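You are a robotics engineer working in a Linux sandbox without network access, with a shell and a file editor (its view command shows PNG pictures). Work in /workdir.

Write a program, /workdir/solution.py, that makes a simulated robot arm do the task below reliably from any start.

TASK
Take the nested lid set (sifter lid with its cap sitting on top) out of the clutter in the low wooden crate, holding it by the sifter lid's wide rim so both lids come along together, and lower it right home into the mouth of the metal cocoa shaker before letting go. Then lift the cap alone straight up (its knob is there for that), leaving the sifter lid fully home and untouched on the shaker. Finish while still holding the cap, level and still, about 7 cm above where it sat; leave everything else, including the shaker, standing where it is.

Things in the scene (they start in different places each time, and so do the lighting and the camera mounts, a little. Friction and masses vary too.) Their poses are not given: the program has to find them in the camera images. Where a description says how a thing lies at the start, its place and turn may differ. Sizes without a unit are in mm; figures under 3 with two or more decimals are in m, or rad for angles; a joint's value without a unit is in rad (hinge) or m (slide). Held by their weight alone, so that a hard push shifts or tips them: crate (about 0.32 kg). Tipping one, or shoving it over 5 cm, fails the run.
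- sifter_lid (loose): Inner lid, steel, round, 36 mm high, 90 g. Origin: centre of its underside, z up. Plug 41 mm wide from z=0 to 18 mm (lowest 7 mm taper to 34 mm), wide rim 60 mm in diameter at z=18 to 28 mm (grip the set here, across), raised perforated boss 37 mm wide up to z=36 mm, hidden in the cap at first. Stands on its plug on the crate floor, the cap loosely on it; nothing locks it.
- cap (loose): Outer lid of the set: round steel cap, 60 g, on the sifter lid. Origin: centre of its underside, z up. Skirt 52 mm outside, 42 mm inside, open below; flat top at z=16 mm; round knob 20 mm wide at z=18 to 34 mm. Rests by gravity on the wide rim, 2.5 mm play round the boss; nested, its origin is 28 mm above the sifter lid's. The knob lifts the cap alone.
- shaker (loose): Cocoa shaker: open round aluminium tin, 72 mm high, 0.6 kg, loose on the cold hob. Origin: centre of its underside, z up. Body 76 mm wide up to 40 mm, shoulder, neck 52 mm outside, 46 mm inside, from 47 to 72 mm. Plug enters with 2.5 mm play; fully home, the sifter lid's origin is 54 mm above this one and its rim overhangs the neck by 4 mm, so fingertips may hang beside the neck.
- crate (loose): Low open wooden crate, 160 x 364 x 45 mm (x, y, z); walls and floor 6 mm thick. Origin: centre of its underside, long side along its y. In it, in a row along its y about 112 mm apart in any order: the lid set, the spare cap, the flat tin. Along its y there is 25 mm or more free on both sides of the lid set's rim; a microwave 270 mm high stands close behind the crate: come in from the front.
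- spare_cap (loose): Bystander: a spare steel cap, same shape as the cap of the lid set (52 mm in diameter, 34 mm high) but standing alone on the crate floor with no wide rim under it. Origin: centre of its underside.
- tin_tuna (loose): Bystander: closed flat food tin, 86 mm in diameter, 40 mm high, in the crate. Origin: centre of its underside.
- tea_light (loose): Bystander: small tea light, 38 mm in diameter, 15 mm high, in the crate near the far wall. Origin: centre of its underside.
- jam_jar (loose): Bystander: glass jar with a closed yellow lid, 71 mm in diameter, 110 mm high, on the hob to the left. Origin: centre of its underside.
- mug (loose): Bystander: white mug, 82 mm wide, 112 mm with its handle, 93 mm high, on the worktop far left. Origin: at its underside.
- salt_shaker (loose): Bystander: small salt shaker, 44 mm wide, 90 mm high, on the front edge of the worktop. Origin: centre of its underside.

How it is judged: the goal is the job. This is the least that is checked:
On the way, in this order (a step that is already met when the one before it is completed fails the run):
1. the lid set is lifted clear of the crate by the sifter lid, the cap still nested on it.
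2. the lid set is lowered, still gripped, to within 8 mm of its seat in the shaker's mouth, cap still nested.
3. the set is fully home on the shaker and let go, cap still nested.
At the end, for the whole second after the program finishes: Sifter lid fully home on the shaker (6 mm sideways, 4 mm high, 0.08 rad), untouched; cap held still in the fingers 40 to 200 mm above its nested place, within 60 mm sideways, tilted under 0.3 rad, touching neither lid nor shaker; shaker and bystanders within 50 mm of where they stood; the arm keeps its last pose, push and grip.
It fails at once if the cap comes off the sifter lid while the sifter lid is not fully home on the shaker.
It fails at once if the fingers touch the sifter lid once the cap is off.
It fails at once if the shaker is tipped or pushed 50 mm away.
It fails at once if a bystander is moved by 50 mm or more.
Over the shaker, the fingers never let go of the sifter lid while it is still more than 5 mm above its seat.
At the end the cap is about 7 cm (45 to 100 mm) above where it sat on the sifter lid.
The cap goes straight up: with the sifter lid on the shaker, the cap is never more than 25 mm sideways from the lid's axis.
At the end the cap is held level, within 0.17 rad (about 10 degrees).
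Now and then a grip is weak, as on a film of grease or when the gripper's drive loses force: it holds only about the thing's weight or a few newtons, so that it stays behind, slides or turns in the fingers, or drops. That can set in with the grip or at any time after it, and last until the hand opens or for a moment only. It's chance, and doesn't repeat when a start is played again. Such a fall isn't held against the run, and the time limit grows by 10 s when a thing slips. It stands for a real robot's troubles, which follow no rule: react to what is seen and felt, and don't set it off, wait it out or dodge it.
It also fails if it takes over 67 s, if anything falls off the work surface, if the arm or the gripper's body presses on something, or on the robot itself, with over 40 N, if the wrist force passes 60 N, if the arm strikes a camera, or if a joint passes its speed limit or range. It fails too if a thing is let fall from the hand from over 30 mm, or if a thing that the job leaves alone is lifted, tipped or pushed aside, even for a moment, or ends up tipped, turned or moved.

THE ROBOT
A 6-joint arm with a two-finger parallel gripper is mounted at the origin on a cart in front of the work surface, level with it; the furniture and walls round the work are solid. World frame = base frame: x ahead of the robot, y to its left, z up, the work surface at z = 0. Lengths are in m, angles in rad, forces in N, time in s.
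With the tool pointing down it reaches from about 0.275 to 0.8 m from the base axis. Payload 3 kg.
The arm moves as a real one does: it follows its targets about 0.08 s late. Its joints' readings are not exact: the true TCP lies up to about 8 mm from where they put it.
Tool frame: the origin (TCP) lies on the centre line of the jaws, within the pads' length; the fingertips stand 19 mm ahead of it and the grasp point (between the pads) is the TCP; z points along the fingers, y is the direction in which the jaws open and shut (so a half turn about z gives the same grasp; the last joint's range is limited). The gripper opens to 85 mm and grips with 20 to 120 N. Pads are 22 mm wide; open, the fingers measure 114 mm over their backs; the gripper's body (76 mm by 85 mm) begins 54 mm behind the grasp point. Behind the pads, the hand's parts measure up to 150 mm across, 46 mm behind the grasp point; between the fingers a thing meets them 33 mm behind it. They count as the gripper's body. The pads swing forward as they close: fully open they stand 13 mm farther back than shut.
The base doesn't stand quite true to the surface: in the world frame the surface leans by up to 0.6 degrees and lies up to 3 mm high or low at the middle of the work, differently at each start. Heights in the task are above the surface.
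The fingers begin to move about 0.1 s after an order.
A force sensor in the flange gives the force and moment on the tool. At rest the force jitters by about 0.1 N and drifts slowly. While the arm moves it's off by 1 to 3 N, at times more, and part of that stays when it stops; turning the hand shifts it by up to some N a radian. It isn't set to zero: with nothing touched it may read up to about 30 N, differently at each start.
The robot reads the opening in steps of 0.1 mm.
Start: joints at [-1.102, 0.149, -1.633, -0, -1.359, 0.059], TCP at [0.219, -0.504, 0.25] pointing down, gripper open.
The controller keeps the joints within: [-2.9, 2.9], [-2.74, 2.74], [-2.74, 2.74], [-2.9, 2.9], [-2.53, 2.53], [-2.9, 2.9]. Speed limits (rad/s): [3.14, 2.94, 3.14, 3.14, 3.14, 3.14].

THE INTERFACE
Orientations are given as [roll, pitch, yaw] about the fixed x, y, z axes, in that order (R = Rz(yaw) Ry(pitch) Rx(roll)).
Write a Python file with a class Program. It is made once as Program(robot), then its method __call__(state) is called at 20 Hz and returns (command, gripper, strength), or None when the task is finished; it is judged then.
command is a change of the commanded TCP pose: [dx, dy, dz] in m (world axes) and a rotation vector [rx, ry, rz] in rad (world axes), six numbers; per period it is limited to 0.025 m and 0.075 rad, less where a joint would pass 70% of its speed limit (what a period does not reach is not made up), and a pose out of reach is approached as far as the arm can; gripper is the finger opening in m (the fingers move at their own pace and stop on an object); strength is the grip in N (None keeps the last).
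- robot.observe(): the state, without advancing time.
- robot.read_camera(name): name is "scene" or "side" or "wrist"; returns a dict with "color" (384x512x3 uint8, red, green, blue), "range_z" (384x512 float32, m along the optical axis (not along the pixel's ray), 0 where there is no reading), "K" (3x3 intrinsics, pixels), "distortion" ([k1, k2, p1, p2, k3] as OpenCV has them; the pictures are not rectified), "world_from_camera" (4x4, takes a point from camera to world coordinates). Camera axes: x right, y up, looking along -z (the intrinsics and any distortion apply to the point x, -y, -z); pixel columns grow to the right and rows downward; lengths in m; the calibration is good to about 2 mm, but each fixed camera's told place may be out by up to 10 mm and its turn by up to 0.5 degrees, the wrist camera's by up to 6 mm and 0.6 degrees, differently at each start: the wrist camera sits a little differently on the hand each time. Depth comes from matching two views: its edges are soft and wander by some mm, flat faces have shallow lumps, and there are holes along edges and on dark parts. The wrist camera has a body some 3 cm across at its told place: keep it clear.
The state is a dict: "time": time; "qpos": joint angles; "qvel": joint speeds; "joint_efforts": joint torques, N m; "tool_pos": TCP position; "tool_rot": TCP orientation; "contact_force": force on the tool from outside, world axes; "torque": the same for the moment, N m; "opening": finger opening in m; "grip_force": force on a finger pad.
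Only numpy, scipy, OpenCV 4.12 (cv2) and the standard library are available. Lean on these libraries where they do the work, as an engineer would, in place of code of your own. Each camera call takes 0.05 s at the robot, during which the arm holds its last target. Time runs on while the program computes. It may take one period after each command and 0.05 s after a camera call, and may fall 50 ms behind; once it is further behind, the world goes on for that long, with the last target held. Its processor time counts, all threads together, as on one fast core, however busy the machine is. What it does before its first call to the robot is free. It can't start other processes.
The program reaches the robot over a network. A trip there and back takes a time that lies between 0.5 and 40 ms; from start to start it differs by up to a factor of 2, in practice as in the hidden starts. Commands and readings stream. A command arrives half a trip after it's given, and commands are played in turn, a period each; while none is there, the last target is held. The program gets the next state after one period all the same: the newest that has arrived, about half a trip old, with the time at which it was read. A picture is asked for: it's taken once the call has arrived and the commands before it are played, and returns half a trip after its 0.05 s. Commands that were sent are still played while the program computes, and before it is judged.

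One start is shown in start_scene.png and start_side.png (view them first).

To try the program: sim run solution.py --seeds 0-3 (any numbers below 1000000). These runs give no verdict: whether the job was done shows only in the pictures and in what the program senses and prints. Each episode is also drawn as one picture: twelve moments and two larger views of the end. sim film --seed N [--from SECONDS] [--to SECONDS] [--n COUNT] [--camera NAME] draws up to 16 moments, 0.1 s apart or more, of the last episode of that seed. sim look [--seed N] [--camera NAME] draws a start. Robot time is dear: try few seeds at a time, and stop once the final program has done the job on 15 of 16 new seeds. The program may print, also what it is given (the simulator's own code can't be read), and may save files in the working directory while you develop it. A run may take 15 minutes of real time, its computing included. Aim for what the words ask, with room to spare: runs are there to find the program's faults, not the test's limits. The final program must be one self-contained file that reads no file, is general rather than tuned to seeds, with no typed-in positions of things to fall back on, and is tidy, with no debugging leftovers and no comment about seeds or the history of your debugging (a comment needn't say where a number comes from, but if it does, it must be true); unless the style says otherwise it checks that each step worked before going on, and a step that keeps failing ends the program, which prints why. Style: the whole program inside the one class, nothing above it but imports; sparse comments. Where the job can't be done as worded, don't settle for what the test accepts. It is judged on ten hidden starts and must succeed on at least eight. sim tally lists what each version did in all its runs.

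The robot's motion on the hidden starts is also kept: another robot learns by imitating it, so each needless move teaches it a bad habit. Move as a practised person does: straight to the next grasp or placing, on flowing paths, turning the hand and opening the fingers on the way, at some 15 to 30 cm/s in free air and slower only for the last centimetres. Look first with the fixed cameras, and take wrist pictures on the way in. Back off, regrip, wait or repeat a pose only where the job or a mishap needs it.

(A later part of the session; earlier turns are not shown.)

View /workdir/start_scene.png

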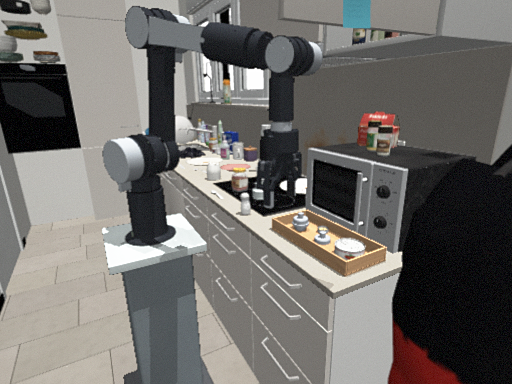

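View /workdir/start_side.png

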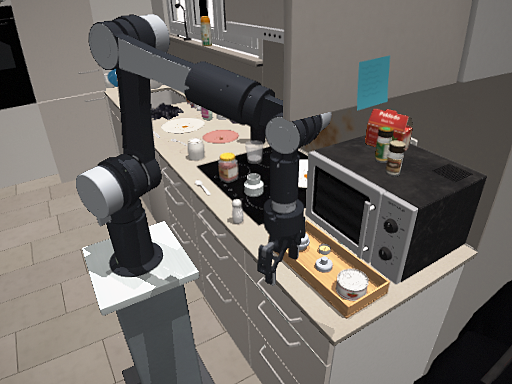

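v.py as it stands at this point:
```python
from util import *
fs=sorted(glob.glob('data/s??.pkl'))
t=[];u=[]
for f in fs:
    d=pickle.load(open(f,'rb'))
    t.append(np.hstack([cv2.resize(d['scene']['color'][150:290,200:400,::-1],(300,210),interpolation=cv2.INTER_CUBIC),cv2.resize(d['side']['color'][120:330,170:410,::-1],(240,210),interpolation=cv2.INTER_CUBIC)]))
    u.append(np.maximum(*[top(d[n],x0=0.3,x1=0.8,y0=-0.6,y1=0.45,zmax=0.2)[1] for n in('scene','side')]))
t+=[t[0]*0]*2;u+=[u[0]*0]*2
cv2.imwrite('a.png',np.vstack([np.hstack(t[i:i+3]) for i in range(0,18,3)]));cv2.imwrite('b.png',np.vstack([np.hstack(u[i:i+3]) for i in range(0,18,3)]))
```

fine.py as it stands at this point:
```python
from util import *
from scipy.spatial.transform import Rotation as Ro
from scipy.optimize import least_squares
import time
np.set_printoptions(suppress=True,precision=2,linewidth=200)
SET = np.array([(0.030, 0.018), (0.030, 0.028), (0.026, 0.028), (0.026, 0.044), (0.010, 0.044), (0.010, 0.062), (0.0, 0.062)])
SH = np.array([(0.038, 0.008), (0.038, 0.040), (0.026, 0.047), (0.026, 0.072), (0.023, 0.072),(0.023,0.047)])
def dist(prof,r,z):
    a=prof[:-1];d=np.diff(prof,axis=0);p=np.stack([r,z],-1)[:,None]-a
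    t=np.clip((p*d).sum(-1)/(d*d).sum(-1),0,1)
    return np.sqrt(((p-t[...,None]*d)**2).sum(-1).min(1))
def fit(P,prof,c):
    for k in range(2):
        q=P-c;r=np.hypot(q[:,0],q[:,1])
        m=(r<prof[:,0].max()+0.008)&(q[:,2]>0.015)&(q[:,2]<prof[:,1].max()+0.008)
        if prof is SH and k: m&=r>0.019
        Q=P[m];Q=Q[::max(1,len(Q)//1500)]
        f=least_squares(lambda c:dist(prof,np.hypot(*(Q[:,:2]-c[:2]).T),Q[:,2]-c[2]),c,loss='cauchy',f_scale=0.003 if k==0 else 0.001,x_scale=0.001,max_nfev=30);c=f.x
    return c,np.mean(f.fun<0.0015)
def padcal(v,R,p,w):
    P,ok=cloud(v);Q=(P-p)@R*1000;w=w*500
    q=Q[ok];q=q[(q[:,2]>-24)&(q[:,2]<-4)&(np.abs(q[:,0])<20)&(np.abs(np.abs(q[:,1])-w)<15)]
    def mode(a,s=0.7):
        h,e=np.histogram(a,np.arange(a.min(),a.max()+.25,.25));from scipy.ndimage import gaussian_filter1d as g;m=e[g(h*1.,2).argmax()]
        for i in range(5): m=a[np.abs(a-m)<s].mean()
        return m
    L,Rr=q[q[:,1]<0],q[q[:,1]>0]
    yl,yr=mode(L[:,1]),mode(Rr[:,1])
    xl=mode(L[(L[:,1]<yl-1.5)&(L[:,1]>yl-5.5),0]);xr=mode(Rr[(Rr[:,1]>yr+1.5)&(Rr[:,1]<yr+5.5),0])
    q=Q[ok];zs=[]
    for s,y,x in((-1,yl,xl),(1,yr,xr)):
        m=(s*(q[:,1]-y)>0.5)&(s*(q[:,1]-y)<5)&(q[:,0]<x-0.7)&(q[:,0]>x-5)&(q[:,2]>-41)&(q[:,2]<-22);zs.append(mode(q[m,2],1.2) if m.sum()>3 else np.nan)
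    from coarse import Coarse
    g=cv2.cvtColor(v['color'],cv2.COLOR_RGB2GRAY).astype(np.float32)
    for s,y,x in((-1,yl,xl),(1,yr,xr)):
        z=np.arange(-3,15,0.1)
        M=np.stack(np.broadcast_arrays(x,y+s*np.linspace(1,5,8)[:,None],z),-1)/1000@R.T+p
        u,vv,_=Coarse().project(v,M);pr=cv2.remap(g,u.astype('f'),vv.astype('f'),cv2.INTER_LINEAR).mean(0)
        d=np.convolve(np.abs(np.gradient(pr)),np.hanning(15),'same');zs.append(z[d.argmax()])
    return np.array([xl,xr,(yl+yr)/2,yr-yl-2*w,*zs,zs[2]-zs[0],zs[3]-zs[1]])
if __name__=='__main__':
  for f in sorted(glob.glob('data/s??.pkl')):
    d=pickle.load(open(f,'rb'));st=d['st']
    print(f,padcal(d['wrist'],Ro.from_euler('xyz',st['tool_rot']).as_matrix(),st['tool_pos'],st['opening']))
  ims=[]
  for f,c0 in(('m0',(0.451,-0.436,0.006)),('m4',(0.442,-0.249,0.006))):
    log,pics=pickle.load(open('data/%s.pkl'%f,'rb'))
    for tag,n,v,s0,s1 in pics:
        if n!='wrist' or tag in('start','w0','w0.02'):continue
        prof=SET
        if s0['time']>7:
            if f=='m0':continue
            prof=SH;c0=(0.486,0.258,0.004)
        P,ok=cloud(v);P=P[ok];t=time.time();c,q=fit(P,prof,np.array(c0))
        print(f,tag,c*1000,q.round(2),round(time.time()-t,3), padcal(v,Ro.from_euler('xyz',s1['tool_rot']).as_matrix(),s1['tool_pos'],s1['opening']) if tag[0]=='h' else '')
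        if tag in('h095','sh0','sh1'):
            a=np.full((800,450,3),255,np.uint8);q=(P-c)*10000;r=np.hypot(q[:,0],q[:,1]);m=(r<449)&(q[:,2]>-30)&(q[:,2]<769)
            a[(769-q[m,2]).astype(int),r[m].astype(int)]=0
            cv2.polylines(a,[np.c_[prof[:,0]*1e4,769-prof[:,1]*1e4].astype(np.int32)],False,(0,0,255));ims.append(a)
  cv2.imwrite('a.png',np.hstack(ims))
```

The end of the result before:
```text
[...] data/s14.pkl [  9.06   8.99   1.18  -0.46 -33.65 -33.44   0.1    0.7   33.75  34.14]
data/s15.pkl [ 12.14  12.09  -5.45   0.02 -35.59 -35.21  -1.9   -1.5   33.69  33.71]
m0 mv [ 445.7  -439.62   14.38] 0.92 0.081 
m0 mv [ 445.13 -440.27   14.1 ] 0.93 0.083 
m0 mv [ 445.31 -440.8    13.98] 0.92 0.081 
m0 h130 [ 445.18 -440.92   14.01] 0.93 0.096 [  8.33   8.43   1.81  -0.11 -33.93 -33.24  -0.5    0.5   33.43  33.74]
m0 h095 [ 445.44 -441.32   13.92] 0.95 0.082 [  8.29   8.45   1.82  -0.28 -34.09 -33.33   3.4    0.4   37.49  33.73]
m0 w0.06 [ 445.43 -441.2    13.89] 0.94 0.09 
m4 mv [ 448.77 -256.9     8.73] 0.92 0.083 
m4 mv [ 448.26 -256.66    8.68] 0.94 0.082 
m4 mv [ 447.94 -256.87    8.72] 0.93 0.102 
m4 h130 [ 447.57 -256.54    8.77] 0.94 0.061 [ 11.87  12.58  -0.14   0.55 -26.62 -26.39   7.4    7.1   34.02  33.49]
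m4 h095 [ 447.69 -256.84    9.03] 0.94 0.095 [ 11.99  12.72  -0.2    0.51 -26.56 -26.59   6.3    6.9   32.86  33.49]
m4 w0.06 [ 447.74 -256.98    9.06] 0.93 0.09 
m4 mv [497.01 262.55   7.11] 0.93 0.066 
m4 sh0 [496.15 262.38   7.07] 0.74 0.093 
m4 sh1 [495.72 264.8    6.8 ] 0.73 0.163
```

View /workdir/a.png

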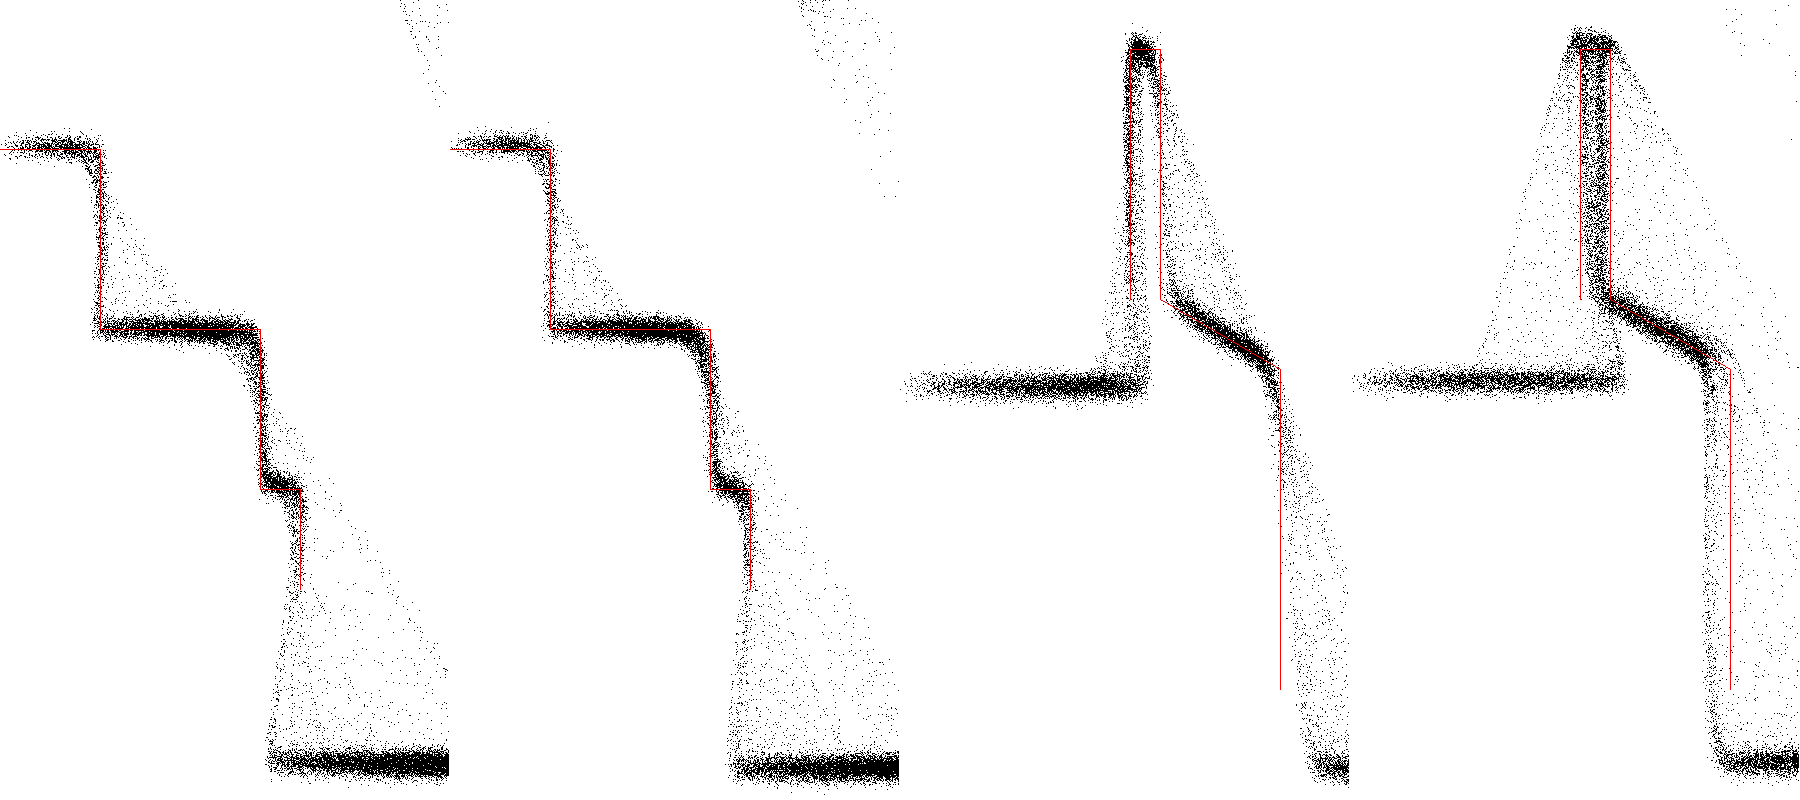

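```bash
cd /workdir; cat > solution.py <<'E'
import cv2
import numpy as np
from scipy.ndimage import gaussian_filter1d
from scipy.optimize import least_squares
from scipy.spatial.distance import cdist
from scipy.spatial.transform import Rotation


class Program:
    """Seats the nested lid set on the shaker, then lifts the cap off it.

    A pose is [x, y, z, pitch, yaw] of the downward hand. Motion is a sum of
    overlapping smooth strokes, so corrections blend in without a stop.
    """

    class Failure(Exception):
        pass

    class Slip(Exception):
        pass

    PERIOD = 0.05
    TRIES = 4
    GRIP = 40.0
    UP = np.array([0.0, 0.0, 1.0])

    # Outlines as (radius, height), from the outside bottom to the top.
    CAP = np.array([(26, 3), (26, 16), (10, 16), (10, 34), (0, 34)]) / 1000
    SET = np.array([(30, 18), (30, 28), (26, 28), (26, 44), (10, 44), (10, 62), (0, 62)]) / 1000
    SHAKER = np.array([(38, 12), (38, 40), (26, 47), (26, 72), (23, 72), (23, 50)]) / 1000
    CRATE_FLOOR = 0.006
    SEAT, PLUG, NEST = 0.054, 0.018, 0.028
    RIM_WIDTH, RIM_HEIGHT, RIM_OPENING = 0.060, 0.023, 0.072
    KNOB_WIDTH, KNOB_GRASP, CAP_LIFT = 0.020, 0.039, 0.070

    # The open pad's edge nearest the camera and its rear end, in the tool frame.
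    PAD_EDGE, PAD_REAR = 0.011, -0.0322
    # Spheres (x, y, z, radius) round the camera, body, knuckles and fingers.
    HAND = np.array([(68, -20, -124, 20), (0, 0, -100, 50), (0, 52, -46, 20), (0, -52, -46, 20),
                     (0, 45, -22, 14), (0, -45, -22, 14), (0, 40, 0, 12), (0, -40, 0, 12)]) / 1000

    def __init__(self, robot):
        self.robot = robot
        self.state = None
        self.pose = None
        self.plan = np.zeros((0, 5))
        self.opening = 0.085
        self.held_width = None
        self.rays = {}
        self.mount_error = np.zeros(3)
        self.views = []
        self.obstacles = None
        self.shaker = None
        self.steps = self.run()

    def __call__(self, state):
        self.state = state
        try:
            return next(self.steps, None)
        except self.Failure as reason:
            print(f"Stopped: {reason}")
            return None

    # ---- the job

    def run(self):
        self.pose = np.r_[self.state["tool_pos"], self.state["tool_rot"][1:]]
        self.calibrate_wrist()
        self.views = self.fixed_views()
        self.obstacles = self.tall_things(self.views)
        lid, yaw = self.spot_set(self.views)
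        stance = self.stance(lid + self.UP * 0.031, [yaw], np.arange(0, -0.21, -0.05), self.obstacles)
        lid = yield from self.reach_set(lid, stance)

        for _ in range(self.TRIES):
            try:
                held = yield from self.pick_set(lid, stance)
                yield from self.carry_set(held)
                yield from self.seat_set()
            except self.Slip as reason:
                print(f"Lid set: {reason}")
            lid, tilt = yield from self.release_set()
            if self.is_home(lid, tilt):
                break
            lid, stance = yield from self.return_to_set(lid, tilt)
        else:
            raise self.Failure("the lid set could not be seated on the shaker")

        nest = lid + self.UP * self.NEST
        cap = nest
        for _ in range(self.TRIES):
            try:
                yield from self.lift_cap(cap, nest)
                print("Done: the sifter lid is home and the cap is held above it")
                return
            except self.Slip as reason:
                print(f"Cap: {reason}")
            cap = yield from self.release_cap(nest)
        raise self.Failure("the cap keeps slipping")

    def reach_set(self, lid, stance):
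        """Flies to above the set and locates it with the wrist camera on the way."""
        self.opening = self.RIM_OPENING
        self.move(np.r_[lid + self.UP * 0.10, stance], 0.26)
        while self.distance_left() > 0.06:
            yield from self.tick()
        for _ in range(self.TRIES):
            found = self.search(self.wrist_view(), self.SET, lid, 0.028, 0.016)
            if found:
                return found[0]
            yield from self.wait(4)
        raise self.Failure("the wrist camera does not find the lid set")

    def pick_set(self, lid, stance):
        """Grips the rim and eases the set off the ground; returns its place in the hand."""
        turn = self.rotation(stance)
        grasp = lid + self.UP * self.RIM_HEIGHT - turn.apply([0, 0, 0.008])
        self.steer(np.r_[grasp[:2], self.goal()[2], stance])
        self.move(np.r_[grasp, stance], 0.13, delay=len(self.plan) - 7)
        rest = self.state["contact_force"][2]
        while len(self.plan) > 1 or abs(self.state["tool_pos"][2] - grasp[2]) > 0.0025:
            yield from self.tick()
            if self.state["contact_force"][2] - rest > 12:
                self.halt()
                raise self.Slip("the fingers met something on the way down")

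        self.opening = 0.0
        if self.shaker is None:
            yield from self.tick()
            self.views += self.fixed_views()
            self.shaker = self.spot_shaker(self.views)
        yield from self.grip(self.RIM_WIDTH)

        held = turn.inv().apply(lid - self.state["tool_pos"]) * [1, 0, 1]
        self.stroke(np.r_[self.UP * 0.016, 0, 0], 12)
        yield from self.wait(7)
        found = self.in_hand(self.wrist_view(), self.SET, held)
        if not found or abs(found[0][2] - held[2]) > 0.0025:
            self.halt()
            self.move(np.r_[grasp, stance], 0.06)
            yield from self.finish()
            raise self.Slip("it stayed behind as the hand rose")
        return found[0] * [1, 0, 1]

    def carry_set(self, held):
        """Carries the set to the shaker and finds the mouth on the way in."""
        start = self.goal()
        swing = np.arctan2(self.shaker[1], self.shaker[0]) - np.arctan2(start[1], start[0])
        yaws = start[4] + swing + np.array([0, 0.2, -0.2, 0.4, -0.4, 0.6, -0.6, 0.9, -0.9])
        stance = self.stance(self.shaker + self.UP * (self.SEAT + 0.031), yaws, [start[3]], self.obstacles)
        over = self.placing(held, stance, self.PLUG + 0.030)
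        start[2] = over[2]
        self.move(start, 0.20)
        self.move(over, 0.26, delay=len(self.plan) - 8, bulge=self.detour(start, over))
        while self.distance_left() > 0.04 or len(self.plan) > 12:
            yield from self.tick()

        for _ in range(self.TRIES):
            found = self.search(self.wrist_view(), self.SHAKER, self.shaker, 0.032, 0.016)
            if found:
                self.shaker = found[0]
                self.steer(self.placing(held, stance, self.PLUG + 0.030))
                return
            # Step back so that the held set does not hide the mouth.
            self.shaker = self.spot_shaker(self.views + self.fixed_views())
            back = self.rotation(stance).apply([-0.05, 0, 0])
            self.move(self.placing(held, stance, self.PLUG + 0.05) + np.r_[back, 0, 0], 0.2)
            yield from self.finish()
        raise self.Failure("the wrist camera does not find the shaker's mouth")

    def seat_set(self):
        """Lowers the gripped set into the mouth until it is seen to be home."""
        held = np.array([0, 0, 0.031])
        for _ in range(self.TRIES):
            while len(self.plan) > 6:
                yield from self.tick()
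            view = self.wrist_view()
            found = self.in_hand(view, self.SET, held)
            if not found:
                raise self.Slip("it is no longer square in the fingers")
            held, stance = found[0] * [1, 0, 1], self.levelling(found[1])
            seated = self.placing(held, stance, 0.0)
            self.steer(np.r_[seated[:2], self.goal()[2], stance])
            yield from self.lower(seated)

            view = self.wrist_view()
            found = self.in_hand(view, self.SET, held)
            if found:
                held = found[0]
                height = (view["tcp"] + view["turn"].apply(held) - self.shaker)[2]
                if height < self.SEAT + 0.0025:
                    return
            print("The plug did not go home: lifting it out to look again")
            yield from self.carry_set(held * [1, 0, 1])
        raise self.Failure("the plug does not go into the shaker's mouth")

    def lower(self, seated):
        """Goes down to the seated pose, creeping at the end until the seat is felt."""
        self.move(seated + [0, 0, 0.014, 0, 0], 0.10, delay=len(self.plan) - 6)
        self.move(seated + [0, 0, 0.0008, 0, 0], 0.035, delay=len(self.plan) - 7)
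        self.move(seated - [0, 0, 0.002, 0, 0], 0.008, delay=len(self.plan) - 4)
        forces = [self.state["contact_force"][2]]
        while len(self.plan):
            yield from self.tick()
            force, gap = self.state["contact_force"][2], self.state["tool_pos"][2] - seated[2]
            if force - np.median(forces[-10:]) > (3.0 if gap < 0.003 else 7.0):
                self.halt()
                yield from self.tick()
                return
            forces.append(force)

    def release_set(self):
        """Opens, rises to the height of the knob and looks where the set stands."""
        self.held_width = None
        self.opening = self.RIM_OPENING
        self.plan = self.plan[:0]
        yield from self.until(lambda: self.state["opening"] > self.RIM_WIDTH + 0.004, "the fingers do not open")
        lid = self.pose[:3] + self.rotation(self.pose[3:]).apply([0, 0, 0.031])
        self.stroke(np.r_[self.UP * 0.036, 0, 0], 12)
        yield from self.wait(6)
        return self.search(self.wrist_view(), self.SET, lid, 0.008, 0.012) or (lid, None)

    def is_home(self, lid, axis):
        if axis is None or self.shaker is None:
            return False
        offset = lid - self.shaker
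        return np.hypot(*offset[:2]) < 0.007 and abs(offset[2] - self.SEAT) < 0.003 and axis[2] > np.cos(0.07)

    def return_to_set(self, lid, axis):
        raise self.Failure("lost")

    def lift_cap(self, cap, nest):
        """Grips the knob and lifts the cap straight up from its nest."""
        stance = self.goal()[3:]
        turn = self.rotation(stance)
        grasp = cap + self.UP * (self.KNOB_GRASP - 0.011) - turn.apply([0, 0, 0.011])
        self.steer(np.r_[grasp, stance])
        while len(self.plan) > 2:
            yield from self.tick()
        yield from self.grip(self.KNOB_WIDTH)

        held = turn.inv().apply(cap - self.state["tool_pos"])
        self.move(np.r_[grasp + self.UP * self.CAP_LIFT, stance], 0.15)
        yield from self.finish()
        found = self.in_hand(self.wrist_view(), self.CAP, held)
        if not found or abs(found[0][2] - held[2]) > 0.0025 or found[1][2] < np.cos(0.1):
            raise self.Slip("it moved in the fingers")

    def release_cap(self, nest):
        raise self.Failure("lost cap")
        yield

    def grip(self, width):
        self.opening = 0.0
        yield from self.until(lambda: self.state["opening"] < width + 0.003, "something blocks the fingers")
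        for _ in range(8):
            if self.state["grip_force"] > 0.6 * self.GRIP and abs(self.state["opening"] - width) < 0.003:
                self.held_width = self.state["opening"]
                return
            yield from self.tick()
        raise self.Slip("the grip did not take")

    def placing(self, held, stance, height):
        """The hand pose that puts the held set at a height above its seat."""
        return np.r_[self.shaker + self.UP * (self.SEAT + height) - self.rotation(stance).apply(held), stance]

    def levelling(self, axis):
        """The pitch and yaw that stand a held thing upright if it has turned in the fingers."""
        pitch, yaw = self.goal()[3:]
        lean = np.arctan2(axis[:2] @ [np.cos(yaw), np.sin(yaw)], axis[2])
        return np.array([np.clip(pitch - lean, -0.5, 0.5) if abs(lean) > 0.04 else pitch, yaw])

    # ---- motion

    @staticmethod
    def rotation(stance):
        return Rotation.from_euler("xyz", [np.pi, *stance])

    def goal(self):
        return self.pose + self.plan.sum(0)

    def distance_left(self):
        return np.hypot(*self.plan.sum(0)[:2])

    def stroke(self, change, ticks, delay=0, bulge=0.0):
        """Adds a smooth displacement, bowed out by bulge, to the planned steps."""
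        delay, ramp = max(delay, 0), min(10, ticks // 2 + 1)
        speed = np.convolve(np.ones(ticks - ramp + 1), np.hanning(ramp + 2)[1:-1])
        share = np.r_[0, np.cumsum(speed) / speed.sum()][:, None]
        self.plan = np.pad(self.plan, ((0, max(0, delay + ticks - len(self.plan))), (0, 0)))
        self.plan[delay:delay + ticks] += np.diff(share * change + 4 * share * (1 - share) * bulge, axis=0)

    def duration(self, change, speed):
        cruise = max(np.linalg.norm(change[:3]) / speed, np.linalg.norm(change[3:]) / 1.1) / self.PERIOD
        return int(np.ceil(cruise + min(9, max(cruise, 2))))

    def move(self, goal, speed, delay=0, bulge=0.0):
        change = goal - self.goal()
        self.stroke(change, self.duration(change, speed), delay, bulge)

    def steer(self, goal):
        """Bends the motion under way so that it ends at a new goal."""
        change = goal - self.goal()
        self.stroke(change, max(len(self.plan), self.duration(change, 0.08)))

    def halt(self):
        self.plan = np.r_[self.state["tool_pos"] - self.pose[:3], 0, 0][None]

    def tick(self):
        last = self.pose
        self.pose, self.plan = last + self.plan[:1].sum(0), self.plan[1:]
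        turn = self.rotation(self.pose[3:]) * self.rotation(last[3:]).inv()
        yield np.r_[self.pose[:3] - last[:3], turn.as_rotvec()], self.opening, self.GRIP
        if self.held_width and self.state["opening"] < self.held_width - 0.002:
            raise self.Slip("it slid out of the fingers")

    def wait(self, ticks):
        for _ in range(ticks):
            yield from self.tick()

    def finish(self):
        yield from self.wait(len(self.plan) + 3)

    def until(self, condition, complaint):
        for _ in range(30):
            if condition():
                return
            yield from self.tick()
        raise self.Failure(complaint)

    # ---- keeping clear

    def crowding(self, pose, obstacles):
        """How far the hand reaches into a margin round obstacles, taken as upright columns."""
        near = obstacles[np.abs(obstacles[:, :2] - pose[:2]).max(1) < 0.13]
        centres, radii = pose[:3] + self.rotation(pose[3:]).apply(self.HAND[:, :3]), self.HAND[:, 3:]
        gaps = np.hypot(cdist(centres[:, :2], near[:, :2]), np.maximum(centres[:, 2:] - near[:, 2], 0)) - radii
        return 0.025 - gaps.min(initial=0.025)

    def stance(self, tcp, yaws, pitches, obstacles):
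        """The roomiest pitch and yaw at a place, favouring the first of each."""
        options = np.array([(pitch, yaw) for yaw in yaws for pitch in pitches])
        costs = [self.crowding(np.r_[tcp, option], obstacles) + 0.006 * np.abs(option - options[0]).sum()
                 for option in options]
        return options[np.argmin(costs)]

    def detour(self, start, end):
        """The least sideways bow that keeps a carry clear of tall things."""
        side = np.array([start[1] - end[1], end[0] - start[0], 0, 0, 0])
        side /= max(np.linalg.norm(side), 0.1)
        shares = np.linspace(0.05, 0.95, 14)[:, None]

        def cost(bow):
            path = start + shares * (end - start) + 4 * shares * (1 - shares) * bow * side
            return sum(self.crowding(pose, self.obstacles) for pose in path) + 0.02 * bow

        return min(np.arange(0, 0.13, 0.03), key=cost) * side

    # ---- fixed cameras

    def picture(self, name, stride=1):
        view = dict(self.robot.read_camera(name))
        depth, frame = view["range_z"], view["world_from_camera"].astype(np.float32)
        if name not in self.rays:
            pixels = np.indices(depth.shape, np.float32)[::-1].reshape(2, -1).T
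            flat = cv2.undistortPoints(pixels[:, None].copy(), view["K"], np.asarray(view["distortion"]))
            self.rays[name] = np.dstack([flat.reshape(*depth.shape, 2), np.ones_like(depth)]) * np.float32([1, -1, -1])
        view["valid"] = depth[::stride, ::stride] > 0
        view["cloud"] = cv2.transform(self.rays[name][::stride, ::stride] * depth[::stride, ::stride, None], frame[:3])
        view["eye"] = frame[:3, 3]
        return view

    def fixed_views(self):
        """Both fixed cameras' points within reach, with heights taken from the work surface."""
        views = [self.picture(name) for name in ("scene", "side")]
        for view in views:
            depth, (x, y, z) = view["range_z"], np.moveaxis(view["cloud"], 2, 0)
            box = np.ones((3, 3), np.uint8)
            jump = cv2.dilate(depth, box) - cv2.erode(np.where(view["valid"], depth, np.inf), box)
            keep = view["valid"] & (jump < 0.08) & (x > 0.3) & (x * x + y * y < 0.85 ** 2) & (np.abs(z - 0.14) < 0.17)
            points = view["cloud"][keep]
            flat = points[points[:, 2] < 0.025][::4]
            basis, plane = np.c_[flat[:, :2], np.ones(len(flat))], np.array([0, 0, np.median(flat[:, 2])])
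            for band in (0.01, 0.006, 0.004, 0.003):
                inside = np.abs(basis @ plane - flat[:, 2]) < band
                plane = np.linalg.lstsq(basis[inside], flat[inside, 2], rcond=None)[0]
            points[:, 2] -= points[:, :2] @ plane[:2] + plane[2]
            hsv = cv2.cvtColor(view["color"], cv2.COLOR_RGB2HSV)
            view.update(points=points, plane=plane, hsv=hsv, tones=hsv[keep])
        return views

    @staticmethod
    def thin(points, cell):
        """One point for each occupied cell of a grid."""
        cells = np.round(points / cell).astype(np.int64)
        keys = cells @ 4096 ** np.arange(points.shape[1])
        return points[np.unique(keys, return_index=True)[1]]

    def tall_things(self, views):
        points = np.vstack([view["points"] for view in views])
        return self.thin(points[points[:, 2] > 0.085], np.array([0.008, 0.008, 0.03]))

    @staticmethod
    def sample(view, image, places, offsets):
        """An image's values, and the true depths, at offsets from places on the surface."""
        frame, lens, bend = view["world_from_camera"], view["K"], view["distortion"]
        places = np.c_[places, places @ view["plane"][:2] + view["plane"][2]]
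        local = np.float32((places - frame[:3, 3]) @ frame[:3, :3])[:, None] + np.float32(offsets @ frame[:3, :3])
        depth = -local[..., 2]
        x, y = local[..., 0] / depth, -local[..., 1] / depth
        scale = 1 + np.float32(bend[0]) * (x * x + y * y)
        column, row = lens[0, 0] * x * scale + lens[0, 2], lens[1, 1] * y * scale + lens[1, 2]
        return cv2.remap(image, np.float32(column), np.float32(row), cv2.INTER_NEAREST), depth

    @staticmethod
    def rings(radii, heights, angles):
        radii, heights, angles = np.broadcast_arrays(np.c_[radii], np.c_[heights], angles)
        return np.stack([radii * np.cos(angles), radii * np.sin(angles), heights], -1).reshape(-1, 3)

    def likeness(self, view, outline, places, base):
        """How well an upright outline with free air round it explains the depth; hidden parts score nothing."""
        facing = np.arctan2(*(view["eye"][:2] - places.mean(0))[::-1])
        top = outline[:, 1].argmax()
        heights = np.arange(outline[0, 1] + 0.002, outline[top, 1], 0.007)
        radii = np.interp(heights, outline[:top + 1, 1], outline[:top + 1, 0])
        solid = self.rings(radii, heights + base, facing + np.linspace(-0.9, 0.9, 5))
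        seen, depth = self.sample(view, view["range_z"], places, solid)
        fit = np.where(seen < depth - 0.04, 0, 1 - np.minimum(np.abs(seen - depth) / 0.012, 2)).mean(1)
        beside = self.rings(radii[1:] + 0.014, heights[1:] + base, facing + np.array([-1.57, 1.57]))
        above = self.rings([0.01, 0.025], [outline[top, 1] + base + 0.016] * 2, facing + np.linspace(-1.57, 1.57, 5))
        seen, depth = self.sample(view, view["range_z"], places, np.vstack([beside, above]))
        return fit - (np.abs(seen - depth + 0.01) < 0.025).mean(1)

    def spot_set(self, views):
        """The set's rough place and the crate's yaw."""
        points, tones = (np.vstack([view[key] for view in views]) for key in ("points", "tones"))
        wood = cv2.inRange(tones[None], (7, 75, 40), (25, 255, 255))[0] > 0
        walls = points[wood & (np.abs(points[:, 2] - 0.035) < 0.015), :2]
        if len(walls) < 100:
            raise self.Failure("the crate is not in view")
        walls = walls[np.linalg.norm(walls - np.median(walls, 0), axis=1) < 0.3]

        def axes(yaw):
            return np.array([[np.cos(yaw), -np.sin(yaw)], [np.sin(yaw), np.cos(yaw)]])

        centre, size, angle = cv2.minAreaRect(walls)
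        yaw = (np.radians(angle) + np.pi / 2 * (size[0] < size[1])) % np.pi - np.pi / 2
        crate = least_squares(lambda p: (np.abs((walls - p[:2]) @ axes(p[2])) - [0.078, 0.18]).max(1),
                              [*centre, yaw], loss="soft_l1", f_scale=0.004).x
        places = np.mgrid[-0.045:0.046:0.005, -0.145:0.146:0.005].reshape(2, -1).T @ axes(crate[2]).T + crate[:2]
        scores = sum(self.likeness(view, self.SET, places, self.CRATE_FLOOR) for view in views)
        if scores.max() < 0:
            raise self.Failure("no lid set is seen in the crate")
        return np.r_[places[scores.argmax()], self.CRATE_FLOOR], crate[2]

    def spot_shaker(self, views):
        """The shaker's rough place: the best match that is bright and stands on the dark hob."""
        places = []
        for view in views:
            body = view["points"][(np.abs(view["points"][:, 2] - 0.035) < 0.015) & (view["tones"][:, 1] < 60), :2]
            away = body - view["eye"][:2]
            places.append(body + 0.03 * away / np.linalg.norm(away, axis=1, keepdims=True))
        places = self.thin(np.vstack(places), 0.008)
        ground = self.rings([0.055], [0.0], np.linspace(0, 2 * np.pi, 12, endpoint=False))
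        dark = [(self.sample(view, view["hsv"], places, ground)[0][..., 2] < 55).mean(1) for view in views]
        places = places[np.min(dark, 0) > 0.15]
        if not len(places):
            raise self.Failure("nothing is seen on the hob")
        scores = sum(self.likeness(view, self.SHAKER, places, 0.003) for view in views)
        return np.r_[places[scores.argmax()], 0.003]

    # ---- wrist camera

    def calibrate_wrist(self):
        """Finds how far the camera sits from its told place by where it sees the open pads."""
        def peak(values):
            if len(values) < 8:
                raise self.Failure("the wrist camera does not see the pads")
            counts, edges = np.histogram(values, np.arange(-0.07, 0.07, 0.00025))
            centre = edges[gaussian_filter1d(counts.astype(float), 2).argmax()]
            return np.median(values[np.abs(values - centre) < 0.0012])

        view = self.picture("wrist")
        points = view["cloud"][view["valid"] & (view["range_z"] < 0.17)] - self.state["tool_pos"]
        x, y, z = Rotation.from_euler("xyz", self.state["tool_rot"]).inv().apply(points).T
        pads = (np.abs(x) < 0.02) & (np.abs(np.abs(y) - self.state["opening"] / 2) < 0.015)
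        middle = pads & (z > -0.024) & (z < -0.004)
        left, right = peak(y[middle & (y < 0)]), peak(y[middle & (y > 0)])
        inside = pads & (np.abs(np.maximum(left - y, y - right) - 0.003) < 0.0022)
        edge = peak(x[middle & inside])
        rear = peak(z[inside & (np.abs(x - edge + 0.003) < 0.0022) & (np.abs(z - self.PAD_REAR) < 0.0085)])
        self.mount_error = np.array([edge - self.PAD_EDGE, (left + right) / 2, rear - self.PAD_REAR])

    def wrist_view(self):
        """The wrist camera's points without the hand, and the hand's pose as they were taken."""
        view = self.picture("wrist", stride=2)
        frame = view["world_from_camera"] @ self.tool_in_camera
        turn, tcp = Rotation.from_matrix(frame[:3, :3]), frame[:3, 3]
        shift = turn.apply(self.mount_error)
        x, y, z = cv2.split(cv2.transform(view["cloud"], np.c_[frame[:3, :3].T, -turn.inv().apply(tcp + shift)]))
        fingers = (np.abs(x) < 0.016) & (np.abs(y) > self.state["opening"] / 2 - 0.001) & (z < 0.018)
        hand = cv2.dilate(np.uint8(view["valid"] & (fingers | (z < -0.04))), np.ones((3, 3), np.uint8))
        return {"points": view["cloud"][view["valid"] & (hand == 0)] - shift,
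                "eye": view["eye"] - shift, "tcp": tcp, "turn": turn}

    @staticmethod
    def outline_gaps(outline, radius, height):
        """Signed distances from points to each edge of an outline."""
        along = np.diff(outline, axis=0)
        r, z = radius[..., None] - outline[:-1, 0], height[..., None] - outline[:-1, 1]
        share = np.clip((r * along[:, 0] + z * along[:, 1]) / (along ** 2).sum(1), 0, 1)
        return np.copysign(np.hypot(r - share * along[:, 0], z - share * along[:, 1]), r * along[:, 1] - z * along[:, 0])

    def search(self, view, outline, guess, reach, rise):
        """Finds a roughly upright thing within reach and rise of a guess."""
        (width, top), cell = outline.max(0), 0.004
        points = view["points"] - guess
        points = points[(np.hypot(points[:, 0], points[:, 1]) < reach + width + 0.015) & (points[:, 2] > outline[0, 1] - rise)]
        span = int((reach + width + 0.016) / cell) + 1
        heights = np.full((2 * span + 1,) * 2, -1, np.float32)
        np.maximum.at(heights, tuple(np.round(points[:, :2] / cell).astype(int).T + span), points[:, 2])

        half = int((width + 0.012) / cell)
        radius = np.hypot(*np.mgrid[-half:half + 1, -half:half + 1]) * cell
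        levels = np.arange(-rise, rise + top + cell, cell)
        layers = [np.float32(np.abs(heights - level) <= cell) for level in levels]
        kernels = []
        for level in np.arange(0, top + cell, cell):
            gap = np.abs(self.outline_gaps(outline, np.maximum(radius - 0.001, 0), np.full_like(radius, level))).min(-1)
            stray = (radius < half * cell) & (radius >= outline[-1, 0]) & (level > outline[0, 1])
            kernels.append(np.float32(np.where(gap < cell, 1, -1.0 * (stray & (gap > 2 * cell)))))
        scores = correlate(np.array(layers), np.array(kernels), "valid")
        level, row, column = np.unravel_index(scores.argmax(), scores.shape)
        start = guess + [(row + half - span) * cell, (column + half - span) * cell, levels[level]]
        return self.fit(view, outline, start)

    def fit(self, view, outline, start):
        """Fits an outline's origin and axis to the points; None if it does not match."""
        (width, top), free = outline.max(0), outline[-1, 0] == 0
        along = np.diff(outline, axis=0)
        normals = along[:, ::-1] * [1, -1] / np.linalg.norm(along, axis=1, keepdims=True)
        pivot = self.UP * (outline[0, 1] + top) / 2
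        near = view["points"][np.abs(view["points"] - start - pivot).max(1) < width + 0.018]

        def axis_of(p):
            return np.r_[p[3:] * 30 * free, 1] / np.linalg.norm(np.r_[p[3:] * 30 * free, 1])

        def polar(points, p):
            offset, axis = points - p[:3], axis_of(p)
            radial = offset - np.outer(offset @ axis, axis)
            return np.linalg.norm(radial, axis=1), offset @ axis + pivot[2], radial

        def residuals(p, points, hidden):
            gaps = self.outline_gaps(outline, *polar(points, p)[:2])
            return gaps[np.arange(len(gaps)), (np.abs(gaps) + hidden).argmin(1)]

        p = np.r_[start + pivot, 0, 0]
        for scale in (0.002, 0.0008):
            radius, height, radial = polar(near, p)
            keep = np.flatnonzero((radius < width + 0.004) & (height > outline[0, 1]) & (height < top + 0.008)
                                  & (radius > outline[-1, 0] - 0.001))
            if len(keep) < 250:
                return None
            keep = keep[::len(keep) // 600 + 1]
            sight = view["eye"] - near[keep]
            sight = np.c_[(sight * radial[keep]).sum(1) / (radius[keep] + 1e-9), sight @ axis_of(p)]
            result = least_squares(residuals, p, args=(near[keep], sight @ normals.T < -0.01), loss="cauchy",
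                                   f_scale=scale, x_scale=0.001, ftol=1e-3, max_nfev=10)
            p = result.x
        close = np.abs(result.fun) < 0.0015
        self.quality = (round(close.mean(), 2), round(np.mean(close & (height[keep] > top - 0.004)), 3), len(keep))
        if close.mean() < 0.65 or np.mean(close & (height[keep] > top - 0.004)) < 0.02:
            return None
        return p[:3] - axis_of(p) * pivot[2], axis_of(p)

    def in_hand(self, view, outline, held):
        """A held thing's origin in the tool frame and its axis in the world."""
        found = self.fit(view, outline, view["tcp"] + view["turn"].apply(held))
        return found and (view["turn"].inv().apply(found[0] - view["tcp"]), found[1])
E
python3 - <<'E'
s=open('/workdir/solution.py').read()
s=s.replace("from scipy.spatial.distance","from scipy.signal import correlate\nfrom scipy.spatial.distance")
s=s.replace('''        points = view["cloud"][view["valid"] & (view["range_z"] < 0.17)] - self.state["tool_pos"]
        x, y, z = Rotation.from_euler("xyz", self.state["tool_rot"]).inv().apply(points).T
''','''        tool = np.eye(4)
        tool[:3] = np.c_[Rotation.from_euler("xyz", self.state["tool_rot"]).as_matrix(), self.state["tool_pos"]]
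        self.tool_in_camera = np.linalg.inv(view["world_from_camera"]) @ tool
        x, y, z = ((view["cloud"][view["valid"] & (view["range_z"] < 0.17)] - tool[:3, 3]) @ tool[:3, :3]).T
''')
s=s.replace("        self.mount_error = np.zeros(3)\n","        self.tool_in_camera = None\n        self.mount_error = None\n")
s=s.replace('"valid")\n        level','"valid", method="fft")\n        level')
open('/workdir/solution.py','w').write(s)
E
cat > off.py <<'E'
import pickle,glob,time,numpy as np
from solution import Program
np.set_printoptions(suppress=True,precision=4,linewidth=200)
class R:
    def read_camera(s,n): return s.d[n]
r=R()
for f in sorted(glob.glob('data/s??.pkl')):
    r.d=pickle.load(open(f,'rb'));p=Program(r);p.state=r.d['st'];t=time.process_time()
    p.calibrate_wrist();V=p.fixed_views();p.obstacles=p.tall_things(V);lid,yaw=p.spot_set(V)
    st=p.stance(lid+p.UP*.031,[yaw],np.arange(0,-.21,-.05),p.obstacles);t1=time.process_time()
    sh=p.spot_shaker(V);t2=time.process_time()
    s2=p.stance(sh+p.UP*.085,st[1]+np.arctan2(sh[1],sh[0])-np.arctan2(lid[1],lid[0])+np.array([0,.2,-.2,.4,-.4,.6,-.6]),[st[0]],p.obstacles)
    b=p.detour(np.r_[lid[:2],.135,st],np.r_[sh[:2],.135,s2])
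    print(f[5:8],p.mount_error*1000,lid[:2],st,sh[:2],s2,round(p.crowding(np.r_[sh[:2],.088,s2],p.obstacles),3),b[:2],len(p.obstacles),np.round([t1-t,t2-t1,time.process_time()-t2],3))
for f,c0 in(('m0',(0.451,-0.436,0.006)),('m4',(0.442,-0.249,0.006))):
    log,pics=pickle.load(open('data/%s.pkl'%f,'rb'));p=Program(r)
    for tag,n,v,s0,s1 in pics:
        if n!='wrist':continue
        r.d={n:v};p.state=s1
        if tag=='start': p.calibrate_wrist();continue
        prof=p.SET
        if s0['time']>7: prof=p.SHAKER;c0=(0.486,0.258,0.004)
        t=time.process_time();w=p.wrist_view();t1=time.process_time();p.quality=None
        print(f,tag,p.search(w,prof,np.array(c0)+[0,-.01,0],.03,.016),p.quality,np.round([t1-t,time.process_time()-t1],3))
E
OMP_NUM_THREADS=1 OPENBLAS_NUM_THREADS=1 python3 off.py
```

```text
s00 [-1.8662 -4.1566 -0.8673] [ 0.4542 -0.2581] [ 0.     -0.1225] [0.6118 0.0154] [0.     0.4194] 0.0 [-0.052   0.0299] 2143 [0.139 0.005 0.025]
s01 [-2.6593  1.8136 -1.4225] [ 0.4507 -0.4362] [-0.1    -0.0256] [0.5883 0.2127] [-0.1     1.0905] 0.0 [-0.1174  0.0249] 2317 [0.122 0.004 0.017]
s02 [ 0.5699  0.0287 -1.7923] [ 0.4567 -0.2972] [0.    0.087] [0.5372 0.1694] [0.     0.9695] 0.0 [-0.  0.] 2461 [0.116 0.004 0.017]
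s03 [-3.8848  0.4338  0.4658] [ 0.4244 -0.1508] [ 0.     -0.0659] [0.4967 0.0909] [0.     0.4564] 0.0 [-0.  0.] 2495 [0.11  0.004 0.016]
s04 [ 1.3724 -0.1383  5.5252] [ 0.4416 -0.2491] [ 0.     -0.0658] [0.4884 0.2589] [0.     0.9353] 0.0 [-0.  0.] 2230 [0.117 0.004 0.014]
s05 [4.0251 1.3751 3.4462] [ 0.4529 -0.3497] [ 0.     -0.0041] [0.6732 0.3886] [0.    1.177] 0.0 [-0.0575  0.0172] 2648 [0.111 0.004 0.018]
s06 [ 0.4204  1.5822 -4.2416] [ 0.4436 -0.2275] [-0.2    -0.0639] [0.5425 0.1301] [-0.2     0.6453] 0.0 [-0.0289  0.008 ] 2146 [0.136 0.004 0.017]
s07 [ 0.1136 -1.9729 -0.7874] [ 0.4517 -0.3191] [0.     0.0709] [0.5438 0.1764] [0.     0.9996] 0.0 [-0.  0.] 2406 [0.133 0.004 0.02 ]
s08 [-1.1569 -2.4336 -1.0068] [ 0.4664 -0.3552] [ 0.     -0.0211] [0.4778 0.1   ] [0.     0.8361] 0.0 [-0.  0.] 2276 [0.128 0.003 0.015]
s09 [ 0.0477  2.0895 -1.4494] [ 0.4257 -0.3673] [ 0.     -0.0515] [0.4615 0.1752] [0.     1.0232] 0.0 [-0.  0.] 2276 [0.092 0.003 0.01 ]
s10 [-2.9062 -3.8602  3.0594] [ 0.4489 -0.294 ] [ 0.     -0.1177] [0.6734 0.4111] [0.     1.0103] 0.0 [-0.0286  0.0091] 2405 [0.088 0.003 0.012]
s11 [-4.4325  1.3674  2.0069] [ 0.4508 -0.4188] [-0.15    0.0121] [0.5728 0.2266] [-0.15    1.1375] 0.0 [-0.0295  0.0056] 2623 [0.118 0.004 0.019]
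s12 [ 2.254  -0.5646 -3.2839] [ 0.46   -0.2922] [0.     0.0572] [0.566  0.1899] [0.     0.9469] 0.0 [-0.0293  0.0064] 2329 [0.111 0.004 0.016]
s13 [ 0.1138  2.6318 -2.5404] [ 0.4393 -0.1831] [0.     0.0401] [0.4952 0.1278] [0.     0.6876] 0.0 [-0.  0.] 2079 [0.087 0.003 0.01 ]
s14 [-1.9573  1.1679 -1.3549] [ 0.4327 -0.2546] [0.     0.0753] [0.4636 0.0635] [0.     0.7434] 0.0 [-0.  0.] 2268 [0.093 0.003 0.013]
s15 [ 1.1272 -5.451  -3.125 ] [ 0.4584 -0.2625] [0.     0.0535] [0.681  0.4004] [0.     1.1051] 0.0 [-0.0284  0.0095] 2300 [0.113 0.004 0.016]
m0 mv (array([ 0.4492, -0.4394,  0.0129]), array([ 0.0007, -0.0055,  1.    ])) (np.float64(0.83), np.float64(0.112), 561) [0.004 0.036]
m0 mv (array([ 0.4484, -0.4391,  0.0126]), array([-0.0098, -0.0076,  0.9999])) (np.float64(0.85), np.float64(0.13), 471) [0.005 0.038]
m0 mv (array([ 0.4485, -0.4392,  0.0125]), array([-0.0088, -0.0084,  0.9999])) (np.float64(0.88), np.float64(0.133), 489) [0.004 0.036]
m0 h130 (array([ 0.448 , -0.4387,  0.0126]), array([-0.0007, -0.0115,  0.9999])) (np.float64(0.9), np.float64(0.133), 511) [0.004 0.034]
m0 h095 (array([ 0.4483, -0.439 ,  0.0124]), array([-0.0032, -0.0106,  0.9999])) (np.float64(0.91), np.float64(0.133), 577) [0.004 0.038]
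m0 w0.06 (array([ 0.4482, -0.4393,  0.0124]), array([-0.0013, -0.0072,  1.    ])) (np.float64(0.93), np.float64(0.143), 581) [0.004 0.036]
m0 w0.02 (array([ 0.448 , -0.439 ,  0.0126]), array([ 0.0052, -0.0155,  0.9999])) (np.float64(0.94), np.float64(0.151), 571) [0.004 0.037]
m0 w0 None (np.float64(0.94), np.float64(0.002), 516) [0.004 0.036]
m0 mv None None [0.004 0.014]
m0 sh0 None None [0.003 0.014]
m0 sh1 None None [0.003 0.014]
m4 mv (array([ 0.4475, -0.2563,  0.0142]), array([-0.0051, -0.0023,  1.    ])) (np.float64(0.87), np.float64(0.13), 501) [0.004 0.038]
m4 mv (array([ 0.447 , -0.2566,  0.0142]), array([-0.0005,  0.0097,  1.    ])) (np.float64(0.85), np.float64(0.125), 584) [0.005 0.036]
m4 mv (array([ 0.4467, -0.257 ,  0.0142]), array([-0.0011,  0.0067,  1.    ])) (np.float64(0.87), np.float64(0.132), 477) [0.005 0.038]
m4 h130 (array([ 0.4462, -0.2566,  0.0143]), array([0.0009, 0.0026, 1.    ])) (np.float64(0.88), np.float64(0.133), 510) [0.005 0.038]
m4 h095 (array([ 0.4463, -0.2567,  0.0145]), array([ 0.0014, -0.0028,  1.    ])) (np.float64(0.91), np.float64(0.134), 580) [0.005 0.04 ]
m4 w0.06 (array([ 0.4465, -0.257 ,  0.0146]), array([-0.0028,  0.0021,  1.    ])) (np.float64(0.91), np.float64(0.134), 580) [0.005 0.039]
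m4 w0.02 (array([ 0.4468, -0.2528,  0.0145]), array([0.0044, 0.0157, 0.9999])) (np.float64(0.9), np.float64(0.147), 483) [0.004 0.038]
m4 w0 (array([ 0.4474, -0.2437,  0.0145]), array([0.0085, 0.0104, 0.9999])) (np.float64(0.92), np.float64(0.065), 565) [0.003 0.037]
m4 mv None (np.float64(0.32), np.float64(0.177), 514) [0.005 0.041]
m4 sh0 (array([0.4953, 0.2613, 0.0127]), array([0., 0., 1.])) (np.float64(0.72), np.float64(0.174), 505) [0.004 0.041]
m4 sh1 (array([0.4949, 0.2614, 0.0129]), array([0., 0., 1.])) (np.float64(0.82), np.float64(0.155), 594) [0.004 0.038]
```

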